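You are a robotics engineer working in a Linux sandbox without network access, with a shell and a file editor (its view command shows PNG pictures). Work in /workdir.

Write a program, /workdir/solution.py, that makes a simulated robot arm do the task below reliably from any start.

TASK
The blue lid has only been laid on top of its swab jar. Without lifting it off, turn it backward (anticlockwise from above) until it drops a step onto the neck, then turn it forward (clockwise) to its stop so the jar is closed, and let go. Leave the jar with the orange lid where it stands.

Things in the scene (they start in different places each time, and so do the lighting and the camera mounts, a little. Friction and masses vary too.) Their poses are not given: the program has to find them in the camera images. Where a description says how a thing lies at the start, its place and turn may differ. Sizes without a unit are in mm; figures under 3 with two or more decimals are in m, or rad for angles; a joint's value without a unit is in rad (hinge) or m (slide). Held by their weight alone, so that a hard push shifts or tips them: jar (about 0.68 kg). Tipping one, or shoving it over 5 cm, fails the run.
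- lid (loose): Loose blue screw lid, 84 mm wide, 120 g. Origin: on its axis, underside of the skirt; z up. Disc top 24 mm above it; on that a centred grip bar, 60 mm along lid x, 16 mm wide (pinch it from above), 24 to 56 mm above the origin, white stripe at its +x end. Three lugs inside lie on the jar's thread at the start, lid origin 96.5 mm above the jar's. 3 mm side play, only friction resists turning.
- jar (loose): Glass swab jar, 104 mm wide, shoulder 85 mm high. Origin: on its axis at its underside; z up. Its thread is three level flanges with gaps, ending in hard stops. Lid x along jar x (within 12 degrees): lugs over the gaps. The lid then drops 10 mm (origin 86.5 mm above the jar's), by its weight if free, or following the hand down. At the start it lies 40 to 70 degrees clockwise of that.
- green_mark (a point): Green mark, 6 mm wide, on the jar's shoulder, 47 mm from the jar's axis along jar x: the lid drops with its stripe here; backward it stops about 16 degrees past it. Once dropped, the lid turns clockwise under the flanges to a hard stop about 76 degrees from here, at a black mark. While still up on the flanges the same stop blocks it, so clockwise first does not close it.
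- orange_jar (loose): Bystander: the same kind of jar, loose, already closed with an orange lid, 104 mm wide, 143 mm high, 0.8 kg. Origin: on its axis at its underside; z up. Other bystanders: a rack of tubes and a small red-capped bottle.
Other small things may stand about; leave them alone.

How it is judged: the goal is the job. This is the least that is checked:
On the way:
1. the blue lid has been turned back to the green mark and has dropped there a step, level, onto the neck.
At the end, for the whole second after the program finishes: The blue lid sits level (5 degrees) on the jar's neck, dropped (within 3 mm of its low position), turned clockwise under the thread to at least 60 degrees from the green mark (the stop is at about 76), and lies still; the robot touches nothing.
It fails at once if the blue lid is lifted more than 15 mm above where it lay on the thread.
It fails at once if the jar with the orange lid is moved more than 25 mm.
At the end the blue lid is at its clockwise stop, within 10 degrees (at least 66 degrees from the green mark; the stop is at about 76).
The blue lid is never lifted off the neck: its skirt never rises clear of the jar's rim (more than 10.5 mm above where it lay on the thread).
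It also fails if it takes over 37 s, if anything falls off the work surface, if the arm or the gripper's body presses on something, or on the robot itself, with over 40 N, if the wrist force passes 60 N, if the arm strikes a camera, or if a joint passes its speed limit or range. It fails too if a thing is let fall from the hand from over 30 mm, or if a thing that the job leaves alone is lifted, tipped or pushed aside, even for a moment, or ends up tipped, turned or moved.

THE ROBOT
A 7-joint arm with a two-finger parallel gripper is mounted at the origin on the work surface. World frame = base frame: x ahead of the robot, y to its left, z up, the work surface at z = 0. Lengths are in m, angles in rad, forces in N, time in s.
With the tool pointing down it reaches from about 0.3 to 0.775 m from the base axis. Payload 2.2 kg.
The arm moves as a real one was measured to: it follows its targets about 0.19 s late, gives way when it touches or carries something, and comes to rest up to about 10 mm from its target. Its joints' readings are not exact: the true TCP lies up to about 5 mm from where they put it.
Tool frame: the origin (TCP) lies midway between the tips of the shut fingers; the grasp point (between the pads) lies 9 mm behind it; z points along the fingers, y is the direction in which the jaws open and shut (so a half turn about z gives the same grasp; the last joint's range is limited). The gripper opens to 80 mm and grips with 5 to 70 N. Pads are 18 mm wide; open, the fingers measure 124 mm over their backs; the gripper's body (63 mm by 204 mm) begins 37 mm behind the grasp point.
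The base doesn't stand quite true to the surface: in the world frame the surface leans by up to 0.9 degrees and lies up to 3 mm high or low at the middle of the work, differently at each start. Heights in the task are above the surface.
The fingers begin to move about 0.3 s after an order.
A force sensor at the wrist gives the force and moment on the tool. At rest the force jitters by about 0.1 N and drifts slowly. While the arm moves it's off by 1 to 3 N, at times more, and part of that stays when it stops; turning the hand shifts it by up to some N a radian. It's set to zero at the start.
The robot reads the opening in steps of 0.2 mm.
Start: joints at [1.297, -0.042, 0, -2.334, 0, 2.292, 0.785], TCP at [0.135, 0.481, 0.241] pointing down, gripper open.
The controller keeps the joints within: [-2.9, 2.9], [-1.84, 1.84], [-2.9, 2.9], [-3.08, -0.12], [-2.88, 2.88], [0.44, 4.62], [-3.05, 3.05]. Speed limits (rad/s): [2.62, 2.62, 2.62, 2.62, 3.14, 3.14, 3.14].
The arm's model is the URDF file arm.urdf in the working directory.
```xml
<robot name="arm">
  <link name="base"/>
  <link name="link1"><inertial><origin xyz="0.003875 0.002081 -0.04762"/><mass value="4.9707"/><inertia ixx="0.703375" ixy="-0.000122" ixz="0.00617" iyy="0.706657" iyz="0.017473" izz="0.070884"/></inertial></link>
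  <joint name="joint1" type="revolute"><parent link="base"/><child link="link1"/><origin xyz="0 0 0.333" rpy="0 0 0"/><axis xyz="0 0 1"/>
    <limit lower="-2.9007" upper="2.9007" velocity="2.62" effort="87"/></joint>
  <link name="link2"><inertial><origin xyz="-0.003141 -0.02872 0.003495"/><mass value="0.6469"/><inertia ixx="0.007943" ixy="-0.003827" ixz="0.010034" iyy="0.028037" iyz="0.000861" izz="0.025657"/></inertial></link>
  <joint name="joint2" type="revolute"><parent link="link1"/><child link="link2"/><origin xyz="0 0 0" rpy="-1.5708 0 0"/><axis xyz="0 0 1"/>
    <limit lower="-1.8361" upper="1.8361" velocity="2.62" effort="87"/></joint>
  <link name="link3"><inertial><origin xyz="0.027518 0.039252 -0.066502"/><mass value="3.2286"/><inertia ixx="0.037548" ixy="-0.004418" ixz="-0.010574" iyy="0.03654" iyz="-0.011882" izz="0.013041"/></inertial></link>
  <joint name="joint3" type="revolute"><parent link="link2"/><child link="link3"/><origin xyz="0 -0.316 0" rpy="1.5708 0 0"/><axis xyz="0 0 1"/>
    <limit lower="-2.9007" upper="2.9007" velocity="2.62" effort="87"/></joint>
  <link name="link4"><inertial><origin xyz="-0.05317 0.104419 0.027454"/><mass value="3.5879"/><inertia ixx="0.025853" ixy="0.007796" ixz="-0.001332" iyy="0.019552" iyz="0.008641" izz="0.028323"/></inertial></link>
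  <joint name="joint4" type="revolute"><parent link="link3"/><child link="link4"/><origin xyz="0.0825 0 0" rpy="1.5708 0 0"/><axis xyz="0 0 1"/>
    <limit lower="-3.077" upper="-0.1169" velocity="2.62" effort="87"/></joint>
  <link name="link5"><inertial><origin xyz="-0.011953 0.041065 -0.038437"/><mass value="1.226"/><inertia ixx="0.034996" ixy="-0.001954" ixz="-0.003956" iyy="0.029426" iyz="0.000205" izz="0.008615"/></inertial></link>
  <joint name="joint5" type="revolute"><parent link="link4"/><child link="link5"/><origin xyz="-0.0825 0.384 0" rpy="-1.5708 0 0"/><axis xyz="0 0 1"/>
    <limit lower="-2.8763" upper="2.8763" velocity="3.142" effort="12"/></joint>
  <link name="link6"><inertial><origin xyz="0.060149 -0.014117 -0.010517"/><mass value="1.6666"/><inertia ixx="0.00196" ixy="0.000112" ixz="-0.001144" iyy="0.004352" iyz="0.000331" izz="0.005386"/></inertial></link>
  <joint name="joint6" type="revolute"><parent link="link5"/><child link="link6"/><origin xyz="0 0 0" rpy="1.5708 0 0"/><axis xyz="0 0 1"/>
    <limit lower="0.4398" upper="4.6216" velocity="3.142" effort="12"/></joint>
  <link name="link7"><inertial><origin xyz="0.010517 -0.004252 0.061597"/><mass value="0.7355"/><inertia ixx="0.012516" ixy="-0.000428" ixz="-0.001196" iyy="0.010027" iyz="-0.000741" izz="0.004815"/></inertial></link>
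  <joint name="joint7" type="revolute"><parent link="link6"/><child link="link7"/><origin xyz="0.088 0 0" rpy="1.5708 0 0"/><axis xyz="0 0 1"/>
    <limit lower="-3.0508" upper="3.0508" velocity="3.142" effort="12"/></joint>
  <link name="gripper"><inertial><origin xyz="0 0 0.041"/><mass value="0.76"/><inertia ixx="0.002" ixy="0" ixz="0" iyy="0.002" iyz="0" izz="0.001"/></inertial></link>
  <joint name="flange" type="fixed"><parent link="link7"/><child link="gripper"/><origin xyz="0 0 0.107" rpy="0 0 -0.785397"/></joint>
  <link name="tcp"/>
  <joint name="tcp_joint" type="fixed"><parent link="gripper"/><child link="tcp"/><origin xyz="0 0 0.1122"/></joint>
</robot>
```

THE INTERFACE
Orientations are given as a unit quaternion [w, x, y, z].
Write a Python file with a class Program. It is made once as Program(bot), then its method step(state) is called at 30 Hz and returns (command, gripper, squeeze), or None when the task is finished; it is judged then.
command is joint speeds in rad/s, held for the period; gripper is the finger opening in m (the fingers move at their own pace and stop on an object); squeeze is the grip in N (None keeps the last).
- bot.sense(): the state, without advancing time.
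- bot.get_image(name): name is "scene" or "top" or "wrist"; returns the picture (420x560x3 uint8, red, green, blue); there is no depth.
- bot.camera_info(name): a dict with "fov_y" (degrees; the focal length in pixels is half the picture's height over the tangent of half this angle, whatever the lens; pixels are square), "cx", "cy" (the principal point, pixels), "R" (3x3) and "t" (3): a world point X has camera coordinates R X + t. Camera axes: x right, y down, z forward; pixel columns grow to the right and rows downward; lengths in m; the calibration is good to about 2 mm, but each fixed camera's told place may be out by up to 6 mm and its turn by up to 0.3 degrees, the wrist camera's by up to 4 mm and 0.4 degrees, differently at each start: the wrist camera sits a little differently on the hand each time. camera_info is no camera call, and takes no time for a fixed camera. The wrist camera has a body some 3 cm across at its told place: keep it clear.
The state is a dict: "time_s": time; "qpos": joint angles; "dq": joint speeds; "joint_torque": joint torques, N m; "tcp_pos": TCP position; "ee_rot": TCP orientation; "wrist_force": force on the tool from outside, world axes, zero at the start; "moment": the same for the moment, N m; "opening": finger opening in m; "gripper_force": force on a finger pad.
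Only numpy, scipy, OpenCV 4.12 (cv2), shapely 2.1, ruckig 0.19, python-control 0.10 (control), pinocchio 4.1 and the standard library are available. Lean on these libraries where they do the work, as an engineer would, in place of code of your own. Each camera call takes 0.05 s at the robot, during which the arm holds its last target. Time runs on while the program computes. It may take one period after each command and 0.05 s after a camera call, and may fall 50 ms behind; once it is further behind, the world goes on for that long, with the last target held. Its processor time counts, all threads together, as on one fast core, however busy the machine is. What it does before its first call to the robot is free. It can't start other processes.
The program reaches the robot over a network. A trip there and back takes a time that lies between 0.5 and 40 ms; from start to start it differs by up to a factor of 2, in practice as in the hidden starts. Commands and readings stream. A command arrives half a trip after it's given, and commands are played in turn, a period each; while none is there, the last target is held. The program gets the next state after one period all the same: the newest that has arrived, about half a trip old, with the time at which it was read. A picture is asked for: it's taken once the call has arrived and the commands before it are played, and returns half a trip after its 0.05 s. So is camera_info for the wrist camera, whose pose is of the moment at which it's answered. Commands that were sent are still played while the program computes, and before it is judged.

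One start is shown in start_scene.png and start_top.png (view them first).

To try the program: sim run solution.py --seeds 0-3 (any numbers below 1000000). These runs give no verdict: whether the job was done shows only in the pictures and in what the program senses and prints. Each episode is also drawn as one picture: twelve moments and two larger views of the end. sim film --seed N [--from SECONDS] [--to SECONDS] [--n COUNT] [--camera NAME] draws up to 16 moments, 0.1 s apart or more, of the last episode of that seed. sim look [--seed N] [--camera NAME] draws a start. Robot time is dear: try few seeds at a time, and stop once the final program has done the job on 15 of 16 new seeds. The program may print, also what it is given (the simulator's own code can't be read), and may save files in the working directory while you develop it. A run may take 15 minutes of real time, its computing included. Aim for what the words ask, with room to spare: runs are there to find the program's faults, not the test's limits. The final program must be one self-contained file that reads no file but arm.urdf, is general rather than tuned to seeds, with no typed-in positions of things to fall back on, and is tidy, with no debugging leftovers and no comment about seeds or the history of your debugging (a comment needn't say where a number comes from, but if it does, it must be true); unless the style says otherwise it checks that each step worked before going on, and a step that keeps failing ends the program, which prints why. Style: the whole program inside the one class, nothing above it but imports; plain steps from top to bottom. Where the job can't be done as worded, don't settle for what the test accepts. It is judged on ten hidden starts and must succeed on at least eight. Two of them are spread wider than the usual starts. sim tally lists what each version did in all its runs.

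View /workdir/start_scene.png

View /workdir/start_top.png

```bash
cd /workdir; ls -la; sim --help; sim run --help; sim look --help; sim film --help; nproc; python3 -V; python3 -c "import matplotlib"
```

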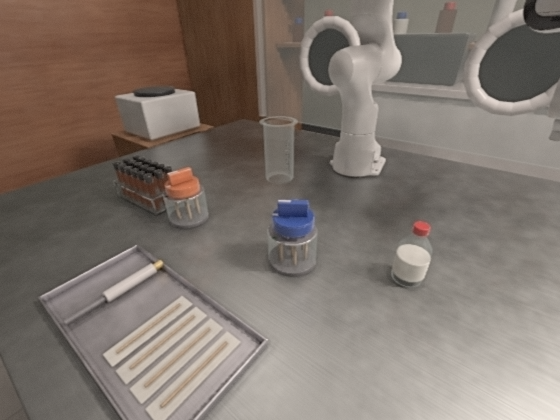

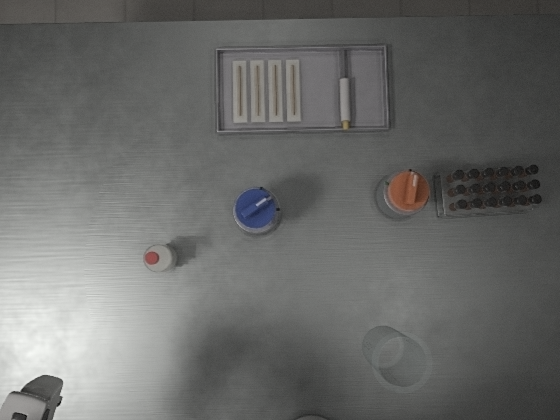

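```text
total 568
drwxr-xr-x  3 agent agent   4096 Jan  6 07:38 .
drwxr-xr-x 23 root  root    4096 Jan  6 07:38 ..
-rw-r--r--  1 agent agent   3568 Jan  1  1970 arm.urdf
drwxr-xr-x  2 agent agent   4096 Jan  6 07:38 pics
-rw-r--r--  1 agent agent 296920 Jan  1  1970 start_scene.png
-rw-r--r--  1 agent agent 263211 Jan  1  1970 start_top.png
usage: sim [-h] {run,look,film,tally} ...

positional arguments:
  {run,look,film,tally}

options:
  -h, --help            show this help message and exit
usage: sim run [-h] [--seeds SEEDS] [--film] program

positional arguments:
  program

options:
  -h, --help     show this help message and exit
  --seeds SEEDS
  --film
usage: sim look [-h] [--seed SEED] [--camera CAMERA]

options:
  -h, --help       show this help message and exit
  --seed SEED
  --camera CAMERA
usage: sim film [-h] [--seed SEED] [--from START] [--to STOP] [--n N]
                [--camera CAMERA]

options:
  -h, --help       show this help message and exit
  --seed SEED
  --from START
  --to STOP
  --n N
  --camera CAMERA
4
Python 3.13.15
```

```bash
cd /workdir; for s in 0 1 2 3 4 5; do for c in top scene wrist; do sim look --seed $s --camera $c; done; done; ls -la pics; sim tally
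```

```text
picture: /workdir/pics/look_1.png
picture: /workdir/pics/look_2.png
picture: /workdir/pics/look_3.png
picture: /workdir/pics/look_4.png
picture: /workdir/pics/look_5.png
picture: /workdir/pics/look_6.png
picture: /workdir/pics/look_7.png
picture: /workdir/pics/look_8.png
picture: /workdir/pics/look_9.png
picture: /workdir/pics/look_10.png
picture: /workdir/pics/look_11.png
picture: /workdir/pics/look_12.png
picture: /workdir/pics/look_13.png
picture: /workdir/pics/look_14.png
picture: /workdir/pics/look_15.png
picture: /workdir/pics/look_16.png
picture: /workdir/pics/look_17.png
picture: /workdir/pics/look_18.png
total 5064
drwxr-xr-x 2 agent agent   4096 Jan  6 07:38 .
drwxr-xr-x 4 agent agent   4096 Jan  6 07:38 ..
-rw-r--r-- 1 agent agent 270307 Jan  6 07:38 look_1.png
-rw-r--r-- 1 agent agent 268448 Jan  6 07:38 look_10.png
-rw-r--r-- 1 agent agent 292934 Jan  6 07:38 look_11.png
-rw-r--r-- 1 agent agent 288933 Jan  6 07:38 look_12.png
-rw-r--r-- 1 agent agent 264423 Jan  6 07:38 look_13.png
-rw-r--r-- 1 agent agent 300804 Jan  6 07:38 look_14.png
-rw-r--r-- 1 agent agent 295748 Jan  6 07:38 look_15.png
-rw-r--r-- 1 agent agent 271839 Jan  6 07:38 look_16.png
-rw-r--r-- 1 agent agent 302254 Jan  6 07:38 look_17.png
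-rw-r--r-- 1 agent agent 301936 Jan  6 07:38 look_18.png
-rw-r--r-- 1 agent agent 290571 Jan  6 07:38 look_2.png
-rw-r--r-- 1 agent agent 300639 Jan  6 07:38 look_3.png
-rw-r--r-- 1 agent agent 264406 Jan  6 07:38 look_4.png
-rw-r--r-- 1 agent agent 298999 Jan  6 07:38 look_5.png
-rw-r--r-- 1 agent agent 290645 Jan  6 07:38 look_6.png
-rw-r--r-- 1 agent agent 262726 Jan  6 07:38 look_7.png
-rw-r--r-- 1 agent agent 295474 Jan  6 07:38 look_8.png
-rw-r--r-- 1 agent agent 285989 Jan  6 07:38 look_9.png
no runs yet
```

```bash
cd /workdir; mkdir -p dev; python3 -c "
import cv2,numpy as np
r=[np.hstack([cv2.imread(f'pics/look_{3*s+c+1}.png') for c in range(3)]) for s in range(6)]
cv2.imwrite('dev/a.png',np.vstack(r[:3]));cv2.imwrite('dev/b.png',np.vstack(r[3:]))"
```

View /workdir/dev/a.png

View /workdir/dev/b.png

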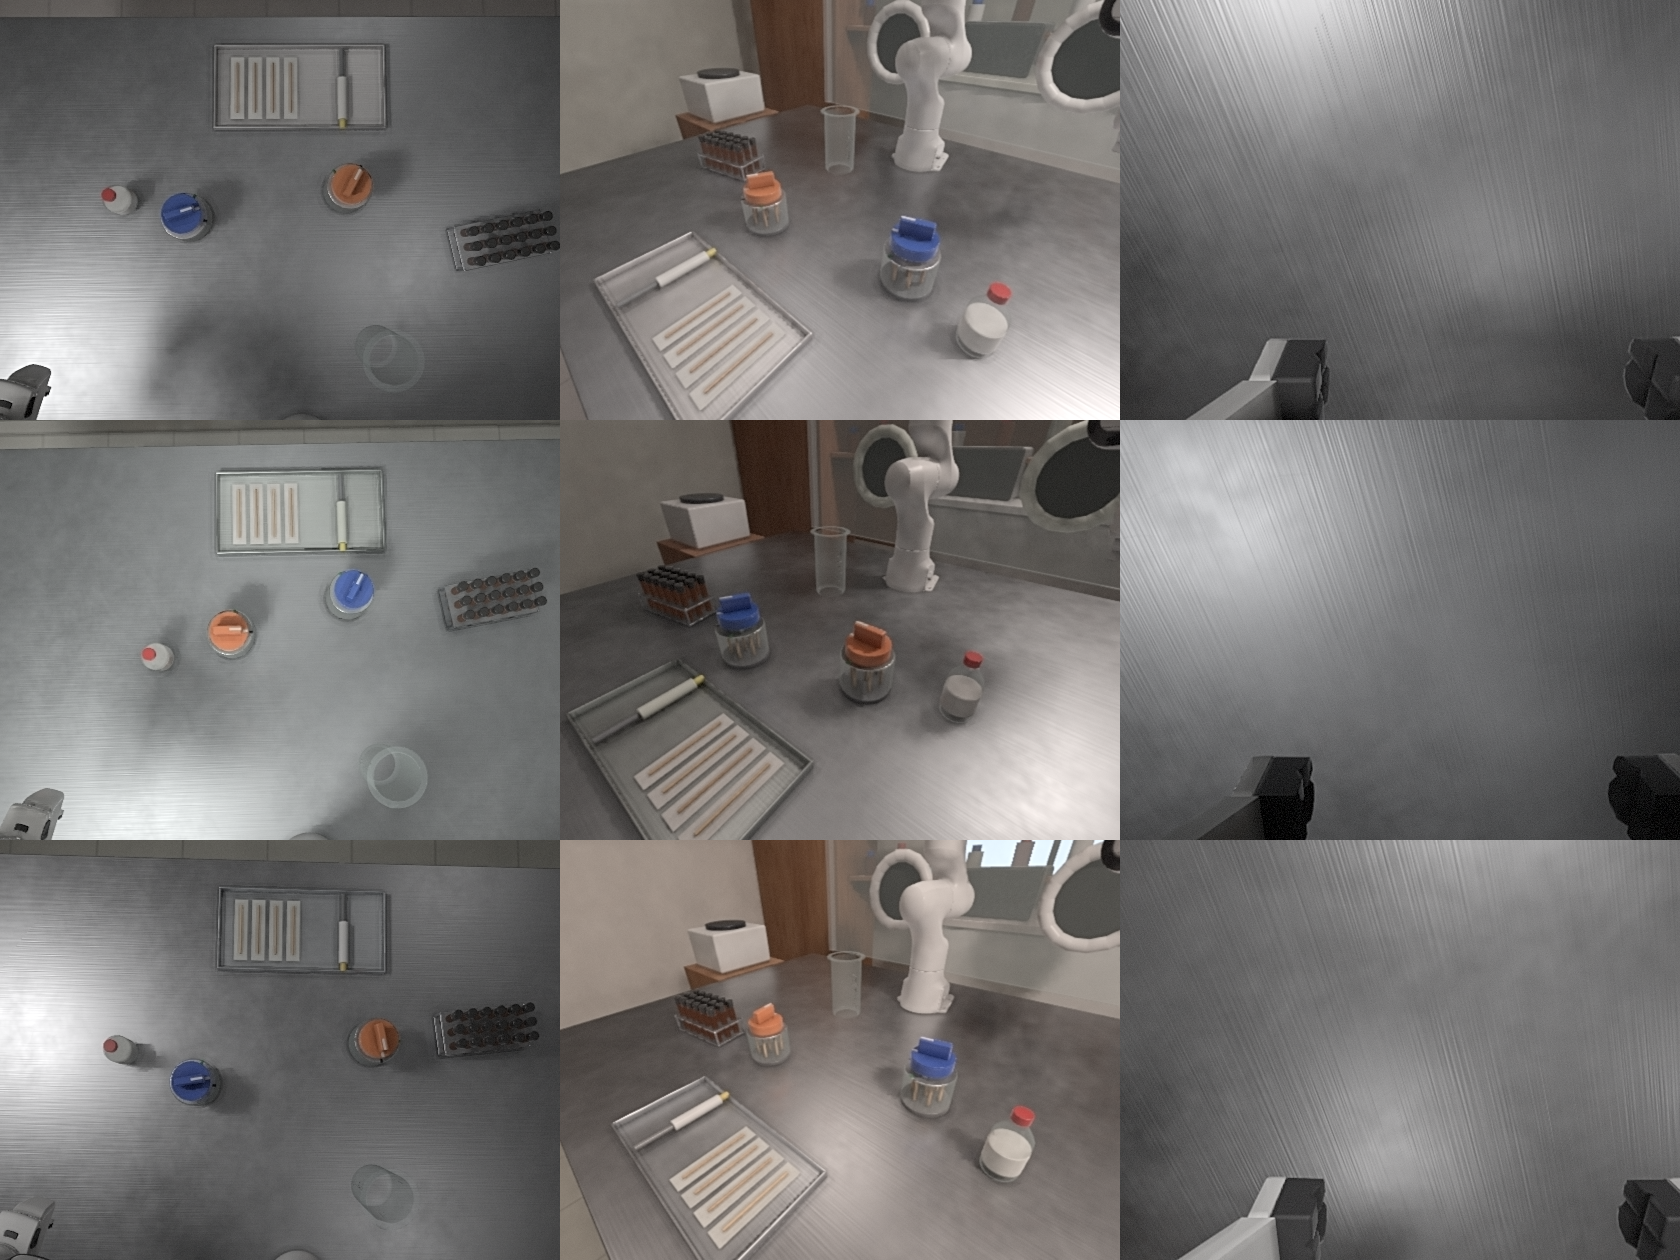

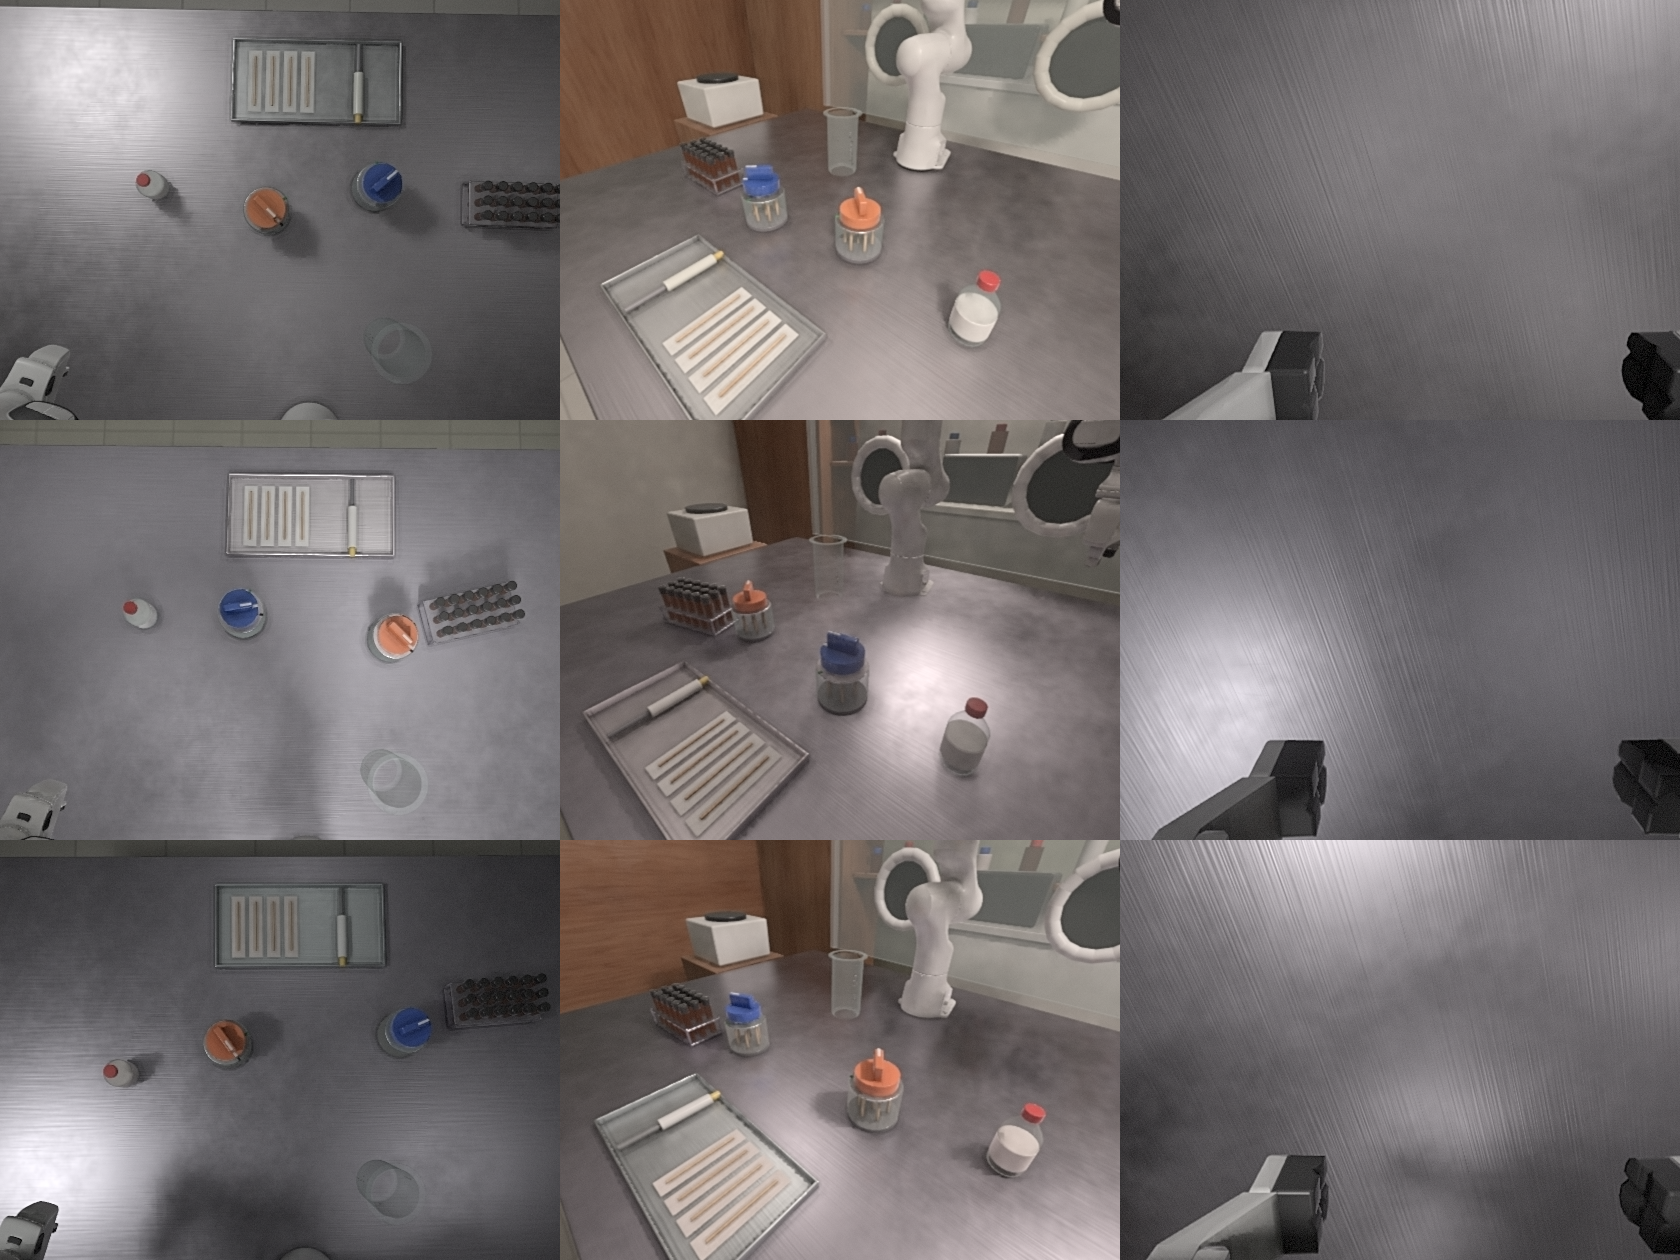

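```bash
cd /workdir; cat > dev/p0.py <<'E'
import numpy as np, cv2
np.set_printoptions(precision=4,suppress=True)
class Program:
    def __init__(s,bot):
        s.bot=bot
        print(bot.sense())
        for c in ('top','scene','wrist'):
            i=bot.camera_info(c); print(c,i, -np.array(i['R']).T@np.array(i['t']))
    def step(s,st): return None
E
sim run dev/p0.py --seeds 0; python3 -c "
import cv2,numpy as np
p=[(187,215),(351,172),(196,242),(379,186),(242,190),(407,190)]
r=[cv2.resize(cv2.imread(f'pics/look_{3*s+1}.png')[y-35:y+35,x-35:x+35],None,fx=7,fy=7,interpolation=cv2.INTER_CUBIC) for s,(x,y) in enumerate(p)]
cv2.imwrite('dev/a.png',np.vstack([np.hstack(r[:3]),np.hstack(r[3:])]))"
```

View /workdir/dev/a.png

```text
seed 0: ran (1.31 s)
  peaks (forces smoothed over 0.04 s; joint_speed as a share of its limit): {'wrist_N': 0.04, 'joint_speed': 0.0}
  printed:
    {'time_s': 0.0, 'qpos': array([ 1.2969, -0.0428,  0.0001, -2.3337, -0.    ,  2.2926,  0.7854]), 'dq': array([-0.0007, -0.001 , -0.0007, -0.0004,  0.0002,  0.0014,  0.0001]), 'joint_torque': array([ -0.1278, -26.7812,  -0.0843,  20.4993,   0.462 ,   2.2169,
             0.037 ]), 'tcp_pos': array([0.1353, 0.4817, 0.2419]), 'ee_rot': array([-0.0005,  0.797 ,  0.604 ,  0.0006]), 'wrist_force': array([0., 0., 0.]), 'moment': array([-0.0021, -0.0013, -0.0031]), 'gripper_force': 0.0, 'opening': 0.08043}
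    top {'fov_y': 43.375086184947726, 'cx': 280.755244672344, 'cy': 216.35013404240868, 'R': array([[-0.0073, -1.    , -0.0063],
           [-0.9953,  0.0079, -0.0964],
           [ 0.0964,  0.0055, -0.9953]]), 't': array([0.0494, 0.516 , 1.1776])} [0.4004 0.0388 1.2221]
    scene {'fov_y': 72.86275778187793, 'cx': 275.94849326158464, 'cy': 213.73071214337608, 'R': array([[-0.6533,  0.7569,  0.015 ],
           [ 0.4346,  0.3912, -0.8112],
           [-0.6199, -0.5234, -0.5846]]), 't': array([ 0.279 , -0.1759,  1.025 ])} [0.8942 0.3942 0.4523]
    wrist {'fov_y': 54.32177572541509, 'cx': 276.20022558841777, 'cy': 213.13928977863128, 'R': array([[ 0.9629, -0.2697,  0.0006],
           [-0.2548, -0.909 ,  0.3298],
           [-0.0885, -0.3178, -0.944 ]]), 't': array([0.0183, 0.4289, 0.5041])} [0.1363 0.555  0.3345]
1 run
```

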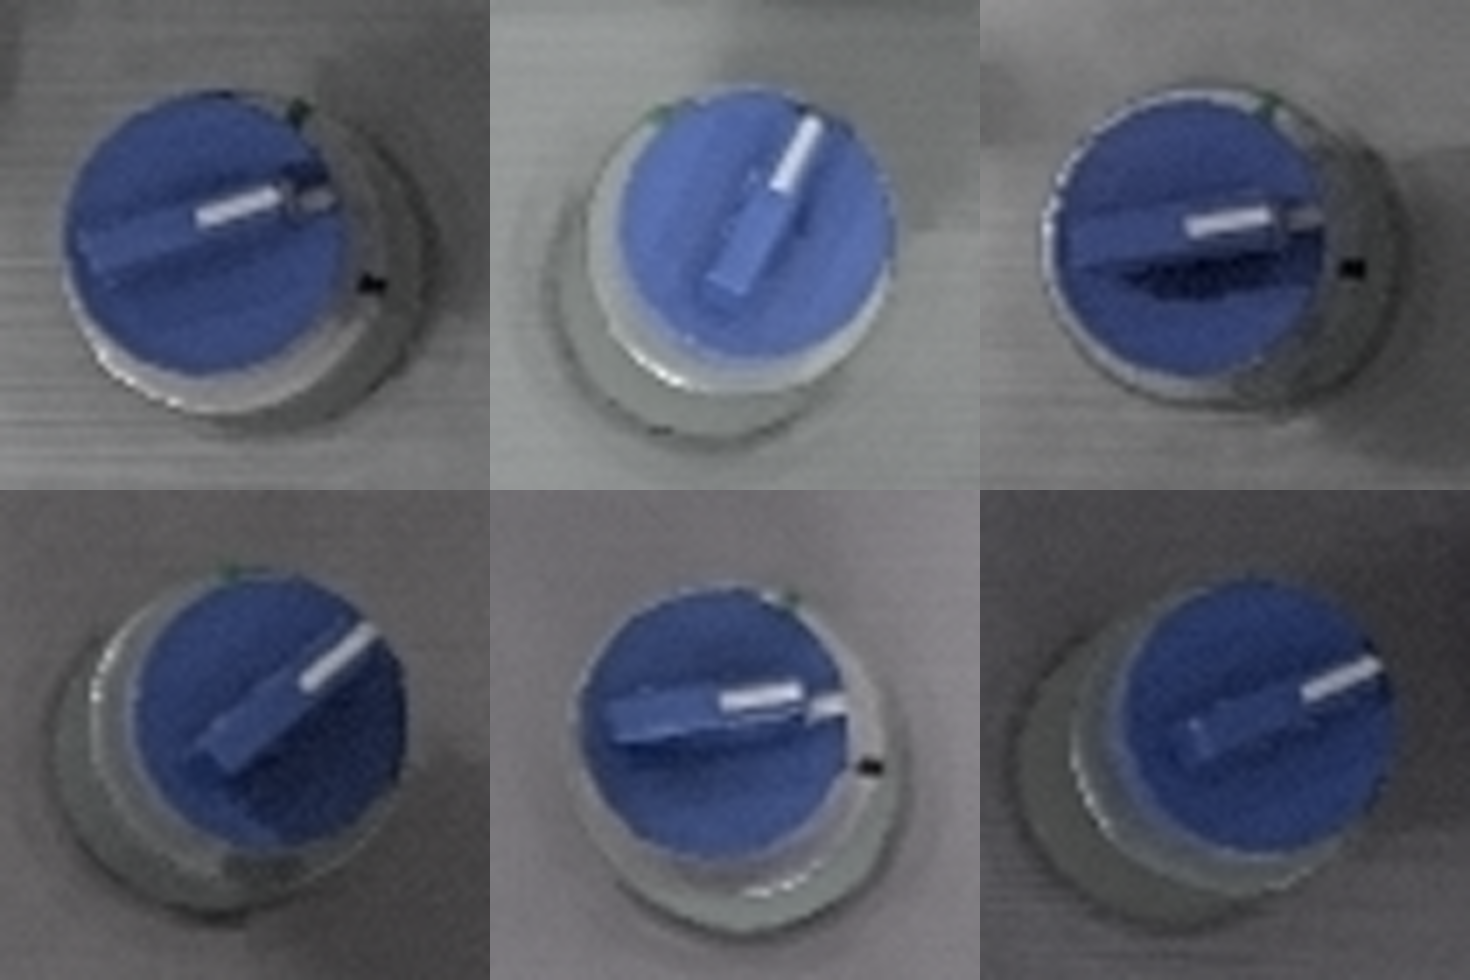

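```bash
cd /workdir; cat > dev/p1.py <<'E'
import numpy as np, cv2, pickle, time
import pinocchio as pin
from scipy.spatial.transform import Rotation as Rot
np.set_printoptions(precision=4,suppress=True,linewidth=200)
class Program:
    def __init__(s,bot):
        s.bot=bot
        s.m=pin.buildModelFromUrdf('arm.urdf'); s.d=s.m.createData(); s.f=s.m.getFrameId('tcp')
        s.log=[];s.pics=[]; s.g=s.run(); s.w=0.08
    def fk(s,q):
        pin.framesForwardKinematics(s.m,s.d,q); return s.d.oMf[s.f].copy()
    def ik(s,p,yaw):
        a=np.arctan2(p[1],p[0]); q=np.array([a,0.2,0,-2.1,0,2.3,a+0.785-yaw])
        R=Rot.from_euler('xz',[np.pi,yaw]).as_matrix()
        for _ in range(30):
            T=s.fk(q); e=np.r_[p-T.translation,pin.log3(R@T.rotation.T)]
            J=pin.computeFrameJacobian(s.m,s.d,q,s.f,pin.LOCAL_WORLD_ALIGNED); J[:,2]=0
            q=q+np.linalg.pinv(J)@e
        return q
    def step(s,st):
        s.st=st
        if not s.log: s.q=st['qpos'].copy()
        q=next(s.g,None)
        if q is None:
            pickle.dump((s.log,s.pics),open(f'dev/p1_{time.time():.0f}.pkl','wb')); return None
        v=(q-s.q)*30; s.q=q.copy(); s.log.append(dict(st,qc=q.copy()))
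        return v,s.w,20
    def move(s,q1,T,hold=1.0):
        q0=s.q.copy(); n=int(T*30)
        for i in range(1,n+1):
            u=i/n; yield q0+(q1-q0)*u**3*(10-15*u+6*u*u)
        for i in range(int(hold*30)): yield q1
        print('err',s.st['qpos']-q1,(s.fk(s.st['qpos']).translation-s.fk(q1).translation)*1e3, s.st['wrist_force'],s.st['moment'])
    def pic(s,c):
        im=s.bot.get_image(c); i=s.bot.camera_info(c); st=s.bot.sense(); s.pics.append((c,im,i,st))
        if c=='wrist':
            T=s.fk(st['qpos']); C=-i['R'].T@i['t']
            print('cam in tool',T.rotation.T@(C-T.translation)*1e3,np.degrees(pin.log3(i['R']@T.rotation)))
        return im,i
    def run(s):
        im,i=s.pic('top'); s.pic('wrist')
        h=cv2.cvtColor(im,cv2.COLOR_RGB2HSV); m=cv2.inRange(h,(100,90,30),(130,255,255))
        n,l,stt,ce=cv2.connectedComponentsWithStats(m); k=1+np.argmax(stt[1:,4]); u,v=ce[k]
        f=210/np.tan(np.radians(i['fov_y']/2)); C=-i['R'].T@i['t']; r=i['R'].T@[(u-i['cx'])/f,(v-i['cy'])/f,1]
        p=C+r*(0.12-C[2])/r[2]; print(p); p[2]=0.235
        yield from s.move(s.ik(p,0.7),2.2); s.pic('wrist')
        yield from s.move(s.ik(p,-0.2),1); s.pic('wrist')
        yield from s.move(s.ik(p,-1.1),1); s.pic('wrist')
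        yield from s.move(s.ik(p-[0,0,.055],-1.1),1.2); s.pic('wrist')
        for d in ([.015,0,0],[0,0,0],[0,.015,0],[0,0,0],[0,0,.015],[0,0,0]):
            yield from s.move(s.ik(p-[0,0,.055]+d,-1.1),1.5,0.5)
        yield from s.move(s.ik(p-[0,0,.055],0),2.5)
        yield from s.move(s.ik(p-[0,0,.055],-1.1),2.5)
E
sim run dev/p1.py --seeds 0-1; ls dev
```

```text
seed 0: ran (30.09 s)
  peaks (forces smoothed over 0.04 s; joint_speed as a share of its limit): {'wrist_N': 0.87, 'joint_speed': 0.49}
  printed:
    cam in tool [ 70.9874 -18.9034 -92.4008] [ 15.2153  15.1537 -89.0322]
    [0.5154 0.2554 0.12  ]
    err [ 0.009  -0.0121 -0.01   -0.0229  0.      0.0302  0.0081] [-0.8528 -1.2068 -0.4273] [ 1.9741 -1.0199 -0.2114] [-0.0345 -0.0276 -0.0247]
    cam in tool [ 70.9837 -18.9009 -92.3983] [ 15.2159  15.1544 -89.0322]
    err [ 0.0081 -0.0121 -0.01   -0.0229  0.      0.0278 -0.0162] [-1.0856 -1.8667 -0.636 ] [ 2.9601 -3.8698  0.0245] [-0.1059 -0.0958 -0.0517]
    cam in tool [ 70.9847 -18.9026 -92.3959] [ 15.2163  15.1542 -89.0318]
    err [ 0.0081 -0.0121 -0.01   -0.0229  0.      0.0259 -0.0162] [-1.4546 -2.0796 -0.8159] [ 1.2615 -6.4964 -0.0583] [-0.1977 -0.0657 -0.0691]
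    cam in tool [ 70.9928 -18.9014 -92.393 ] [ 15.216   15.1537 -89.033 ]
    err [ 0.0081  0.0014 -0.01    0.0114  0.     -0.0283 -0.0159] [-0.7081 -1.8399  1.4937] [ 1.2463 -6.7317  0.0228] [-0.2036 -0.118  -0.0623]
    cam in tool [ 70.9926 -18.8985 -92.3897] [ 15.216  15.154 -89.034]
    err [ 0.0092 -0.014  -0.01   -0.0143  0.     -0.0098 -0.0046] [-5.3091 -3.305   1.3718] [ 1.1516 -6.7077 -0.2021] [-0.1907 -0.0968 -0.0641]
    err [-0.0021  0.0206 -0.0038  0.0277  0.     -0.0272 -0.0159] [ 4.1858 -1.8074 -2.7314] [ 1.2053 -6.6809  0.0635] [-0.197  -0.1206 -0.0478]
    err [-0.007   0.0031  0.      0.0016 -0.     -0.0182 -0.0191] [-1.4889 -5.3356 -2.7077] [ 1.3491 -6.8827  0.0005] [-0.2043 -0.1165 -0.0686]
    err [ 0.0019  0.0206  0.      0.0277  0.     -0.0269  0.004 ] [ 2.2099  2.3602 -2.7075] [ 1.1853 -6.7729 -0.0768] [-0.1884 -0.129  -0.0603]
    err [0.0019 0.0224 0.     0.0191 0.     0.0067 0.004 ] [ 5.2905  3.8921 -4.3121] [ 1.3628 -6.5632 -0.1245] [-0.2047 -0.0849 -0.0618]
    err [ 0.0019 -0.0014  0.      0.0105  0.     -0.0269  0.004 ] [-1.4953  0.5037  2.8389] [ 1.3583 -6.4924  0.1618] [-0.1898 -0.1191 -0.0597]
    err [ 0.0019 -0.0014  0.      0.0105  0.     -0.0269  0.0142] [-1.495   0.5097  2.8443] [ 3.0182 -3.3382  0.1906] [-0.0676 -0.1373 -0.0412]
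    err [ 0.0004 -0.0014  0.      0.0105  0.     -0.0269 -0.0146] [-1.1021 -0.2736  2.8443] [ 1.1575 -6.5461  0.0304] [-0.1886 -0.1073 -0.0635]
seed 1: ran (30.09 s)
  peaks (forces smoothed over 0.04 s; joint_speed as a share of its limit): {'wrist_N': 1.6, 'joint_speed': 0.49}
  printed:
    cam in tool [ 70.9845 -18.899  -92.3913] [ 15.2161  15.1549 -89.0329]
    [ 0.6023 -0.0972  0.12  ]
    err [ 0.0104 -0.0124 -0.0088 -0.0239 -0.      0.0313  0.0086] [-0.9128  1.1019 -0.3075] [-1.4894 -0.2608 -0.1143] [0.0134 0.0444 0.0052]
    cam in tool [ 70.9876 -18.9063 -92.3979] [ 15.2158  15.154  -89.0318]
    err [ 0.0095 -0.0124 -0.0088 -0.0239  0.      0.0297 -0.0146] [-1.3359  0.5699 -0.4419] [-3.3411  0.4393  0.1132] [ 0.0426  0.0248 -0.0178]
    cam in tool [ 70.9845 -18.9117 -92.3948] [ 15.216   15.1543 -89.0317]
    err [ 0.0094 -0.0124 -0.0088 -0.0239  0.      0.0273 -0.0145] [-1.8594  0.6354 -0.6522] [-3.6946  2.5308 -0.0073] [ 0.0419 -0.0087 -0.0556]
    cam in tool [ 70.9809 -18.905  -92.3937] [ 15.2161  15.1532 -89.0313]
    err [ 0.0094  0.002  -0.0088  0.012   0.     -0.027  -0.0141] [-1.1236  0.4343  1.5643] [-3.8141  2.5171  0.1913] [ 0.0296 -0.0531 -0.0567]
    cam in tool [ 70.9838 -18.9034 -92.3835] [ 15.2163  15.1547 -89.0326]
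    err [ 0.0056 -0.0142 -0.0077 -0.0167  0.     -0.0043 -0.0159] [-5.8357 -0.491   1.3637] [-3.821   2.3113 -0.0678] [ 0.0381 -0.0321 -0.0624]
    err [ 0.009   0.0224 -0.0077  0.0308  0.     -0.0265 -0.0121] [ 3.7609  0.097  -2.93  ] [-3.7731  2.519   0.1777] [ 0.0314 -0.0588 -0.0529]
    err [-0.0039  0.0225 -0.      0.0312  0.     -0.0281 -0.0172] [ 3.1596 -2.8615 -2.9172] [-3.9156  2.238  -0.1175] [ 0.0325 -0.0531 -0.0605]
    err [ 0.0043  0.0167 -0.      0.0222  0.     -0.0245  0.0072] [ 1.7904  2.3697 -2.8851] [-3.7545  2.7496  0.0455] [ 0.0352 -0.0598 -0.056 ]
    err [ 0.0043  0.0179 -0.      0.0136  0.      0.0072  0.0072] [ 5.0143  1.8713 -4.4653] [-3.8115  2.3257 -0.0477] [ 0.0409 -0.0257 -0.0456]
    err [ 0.0043 -0.0009 -0.      0.0103  0.     -0.0245  0.0072] [-0.4852  2.7263  2.8028] [-3.7372  2.5399  0.0926] [ 0.0282 -0.0419 -0.0591]
    err [ 0.0043 -0.0009 -0.      0.0103  0.     -0.0245  0.0156] [-0.4849  2.7248  2.8075] [-2.7669  0.1843  0.1109] [ 0.0237 -0.0186 -0.0184]
    err [ 0.0028 -0.0009 -0.      0.0103  0.     -0.0245 -0.0132] [-0.6283  1.8157  2.8118] [-3.6235  2.5386  0.123 ] [ 0.0304 -0.0525 -0.0489]
seed 0 drawn, picture: /workdir/pics/film_3_0.png
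seed 1 drawn, picture: /workdir/pics/film_3_1.png
2 run
a.png
b.png
p0.py
p1.py
p1_1799221235.pkl
p1_1799221236.pkl
```

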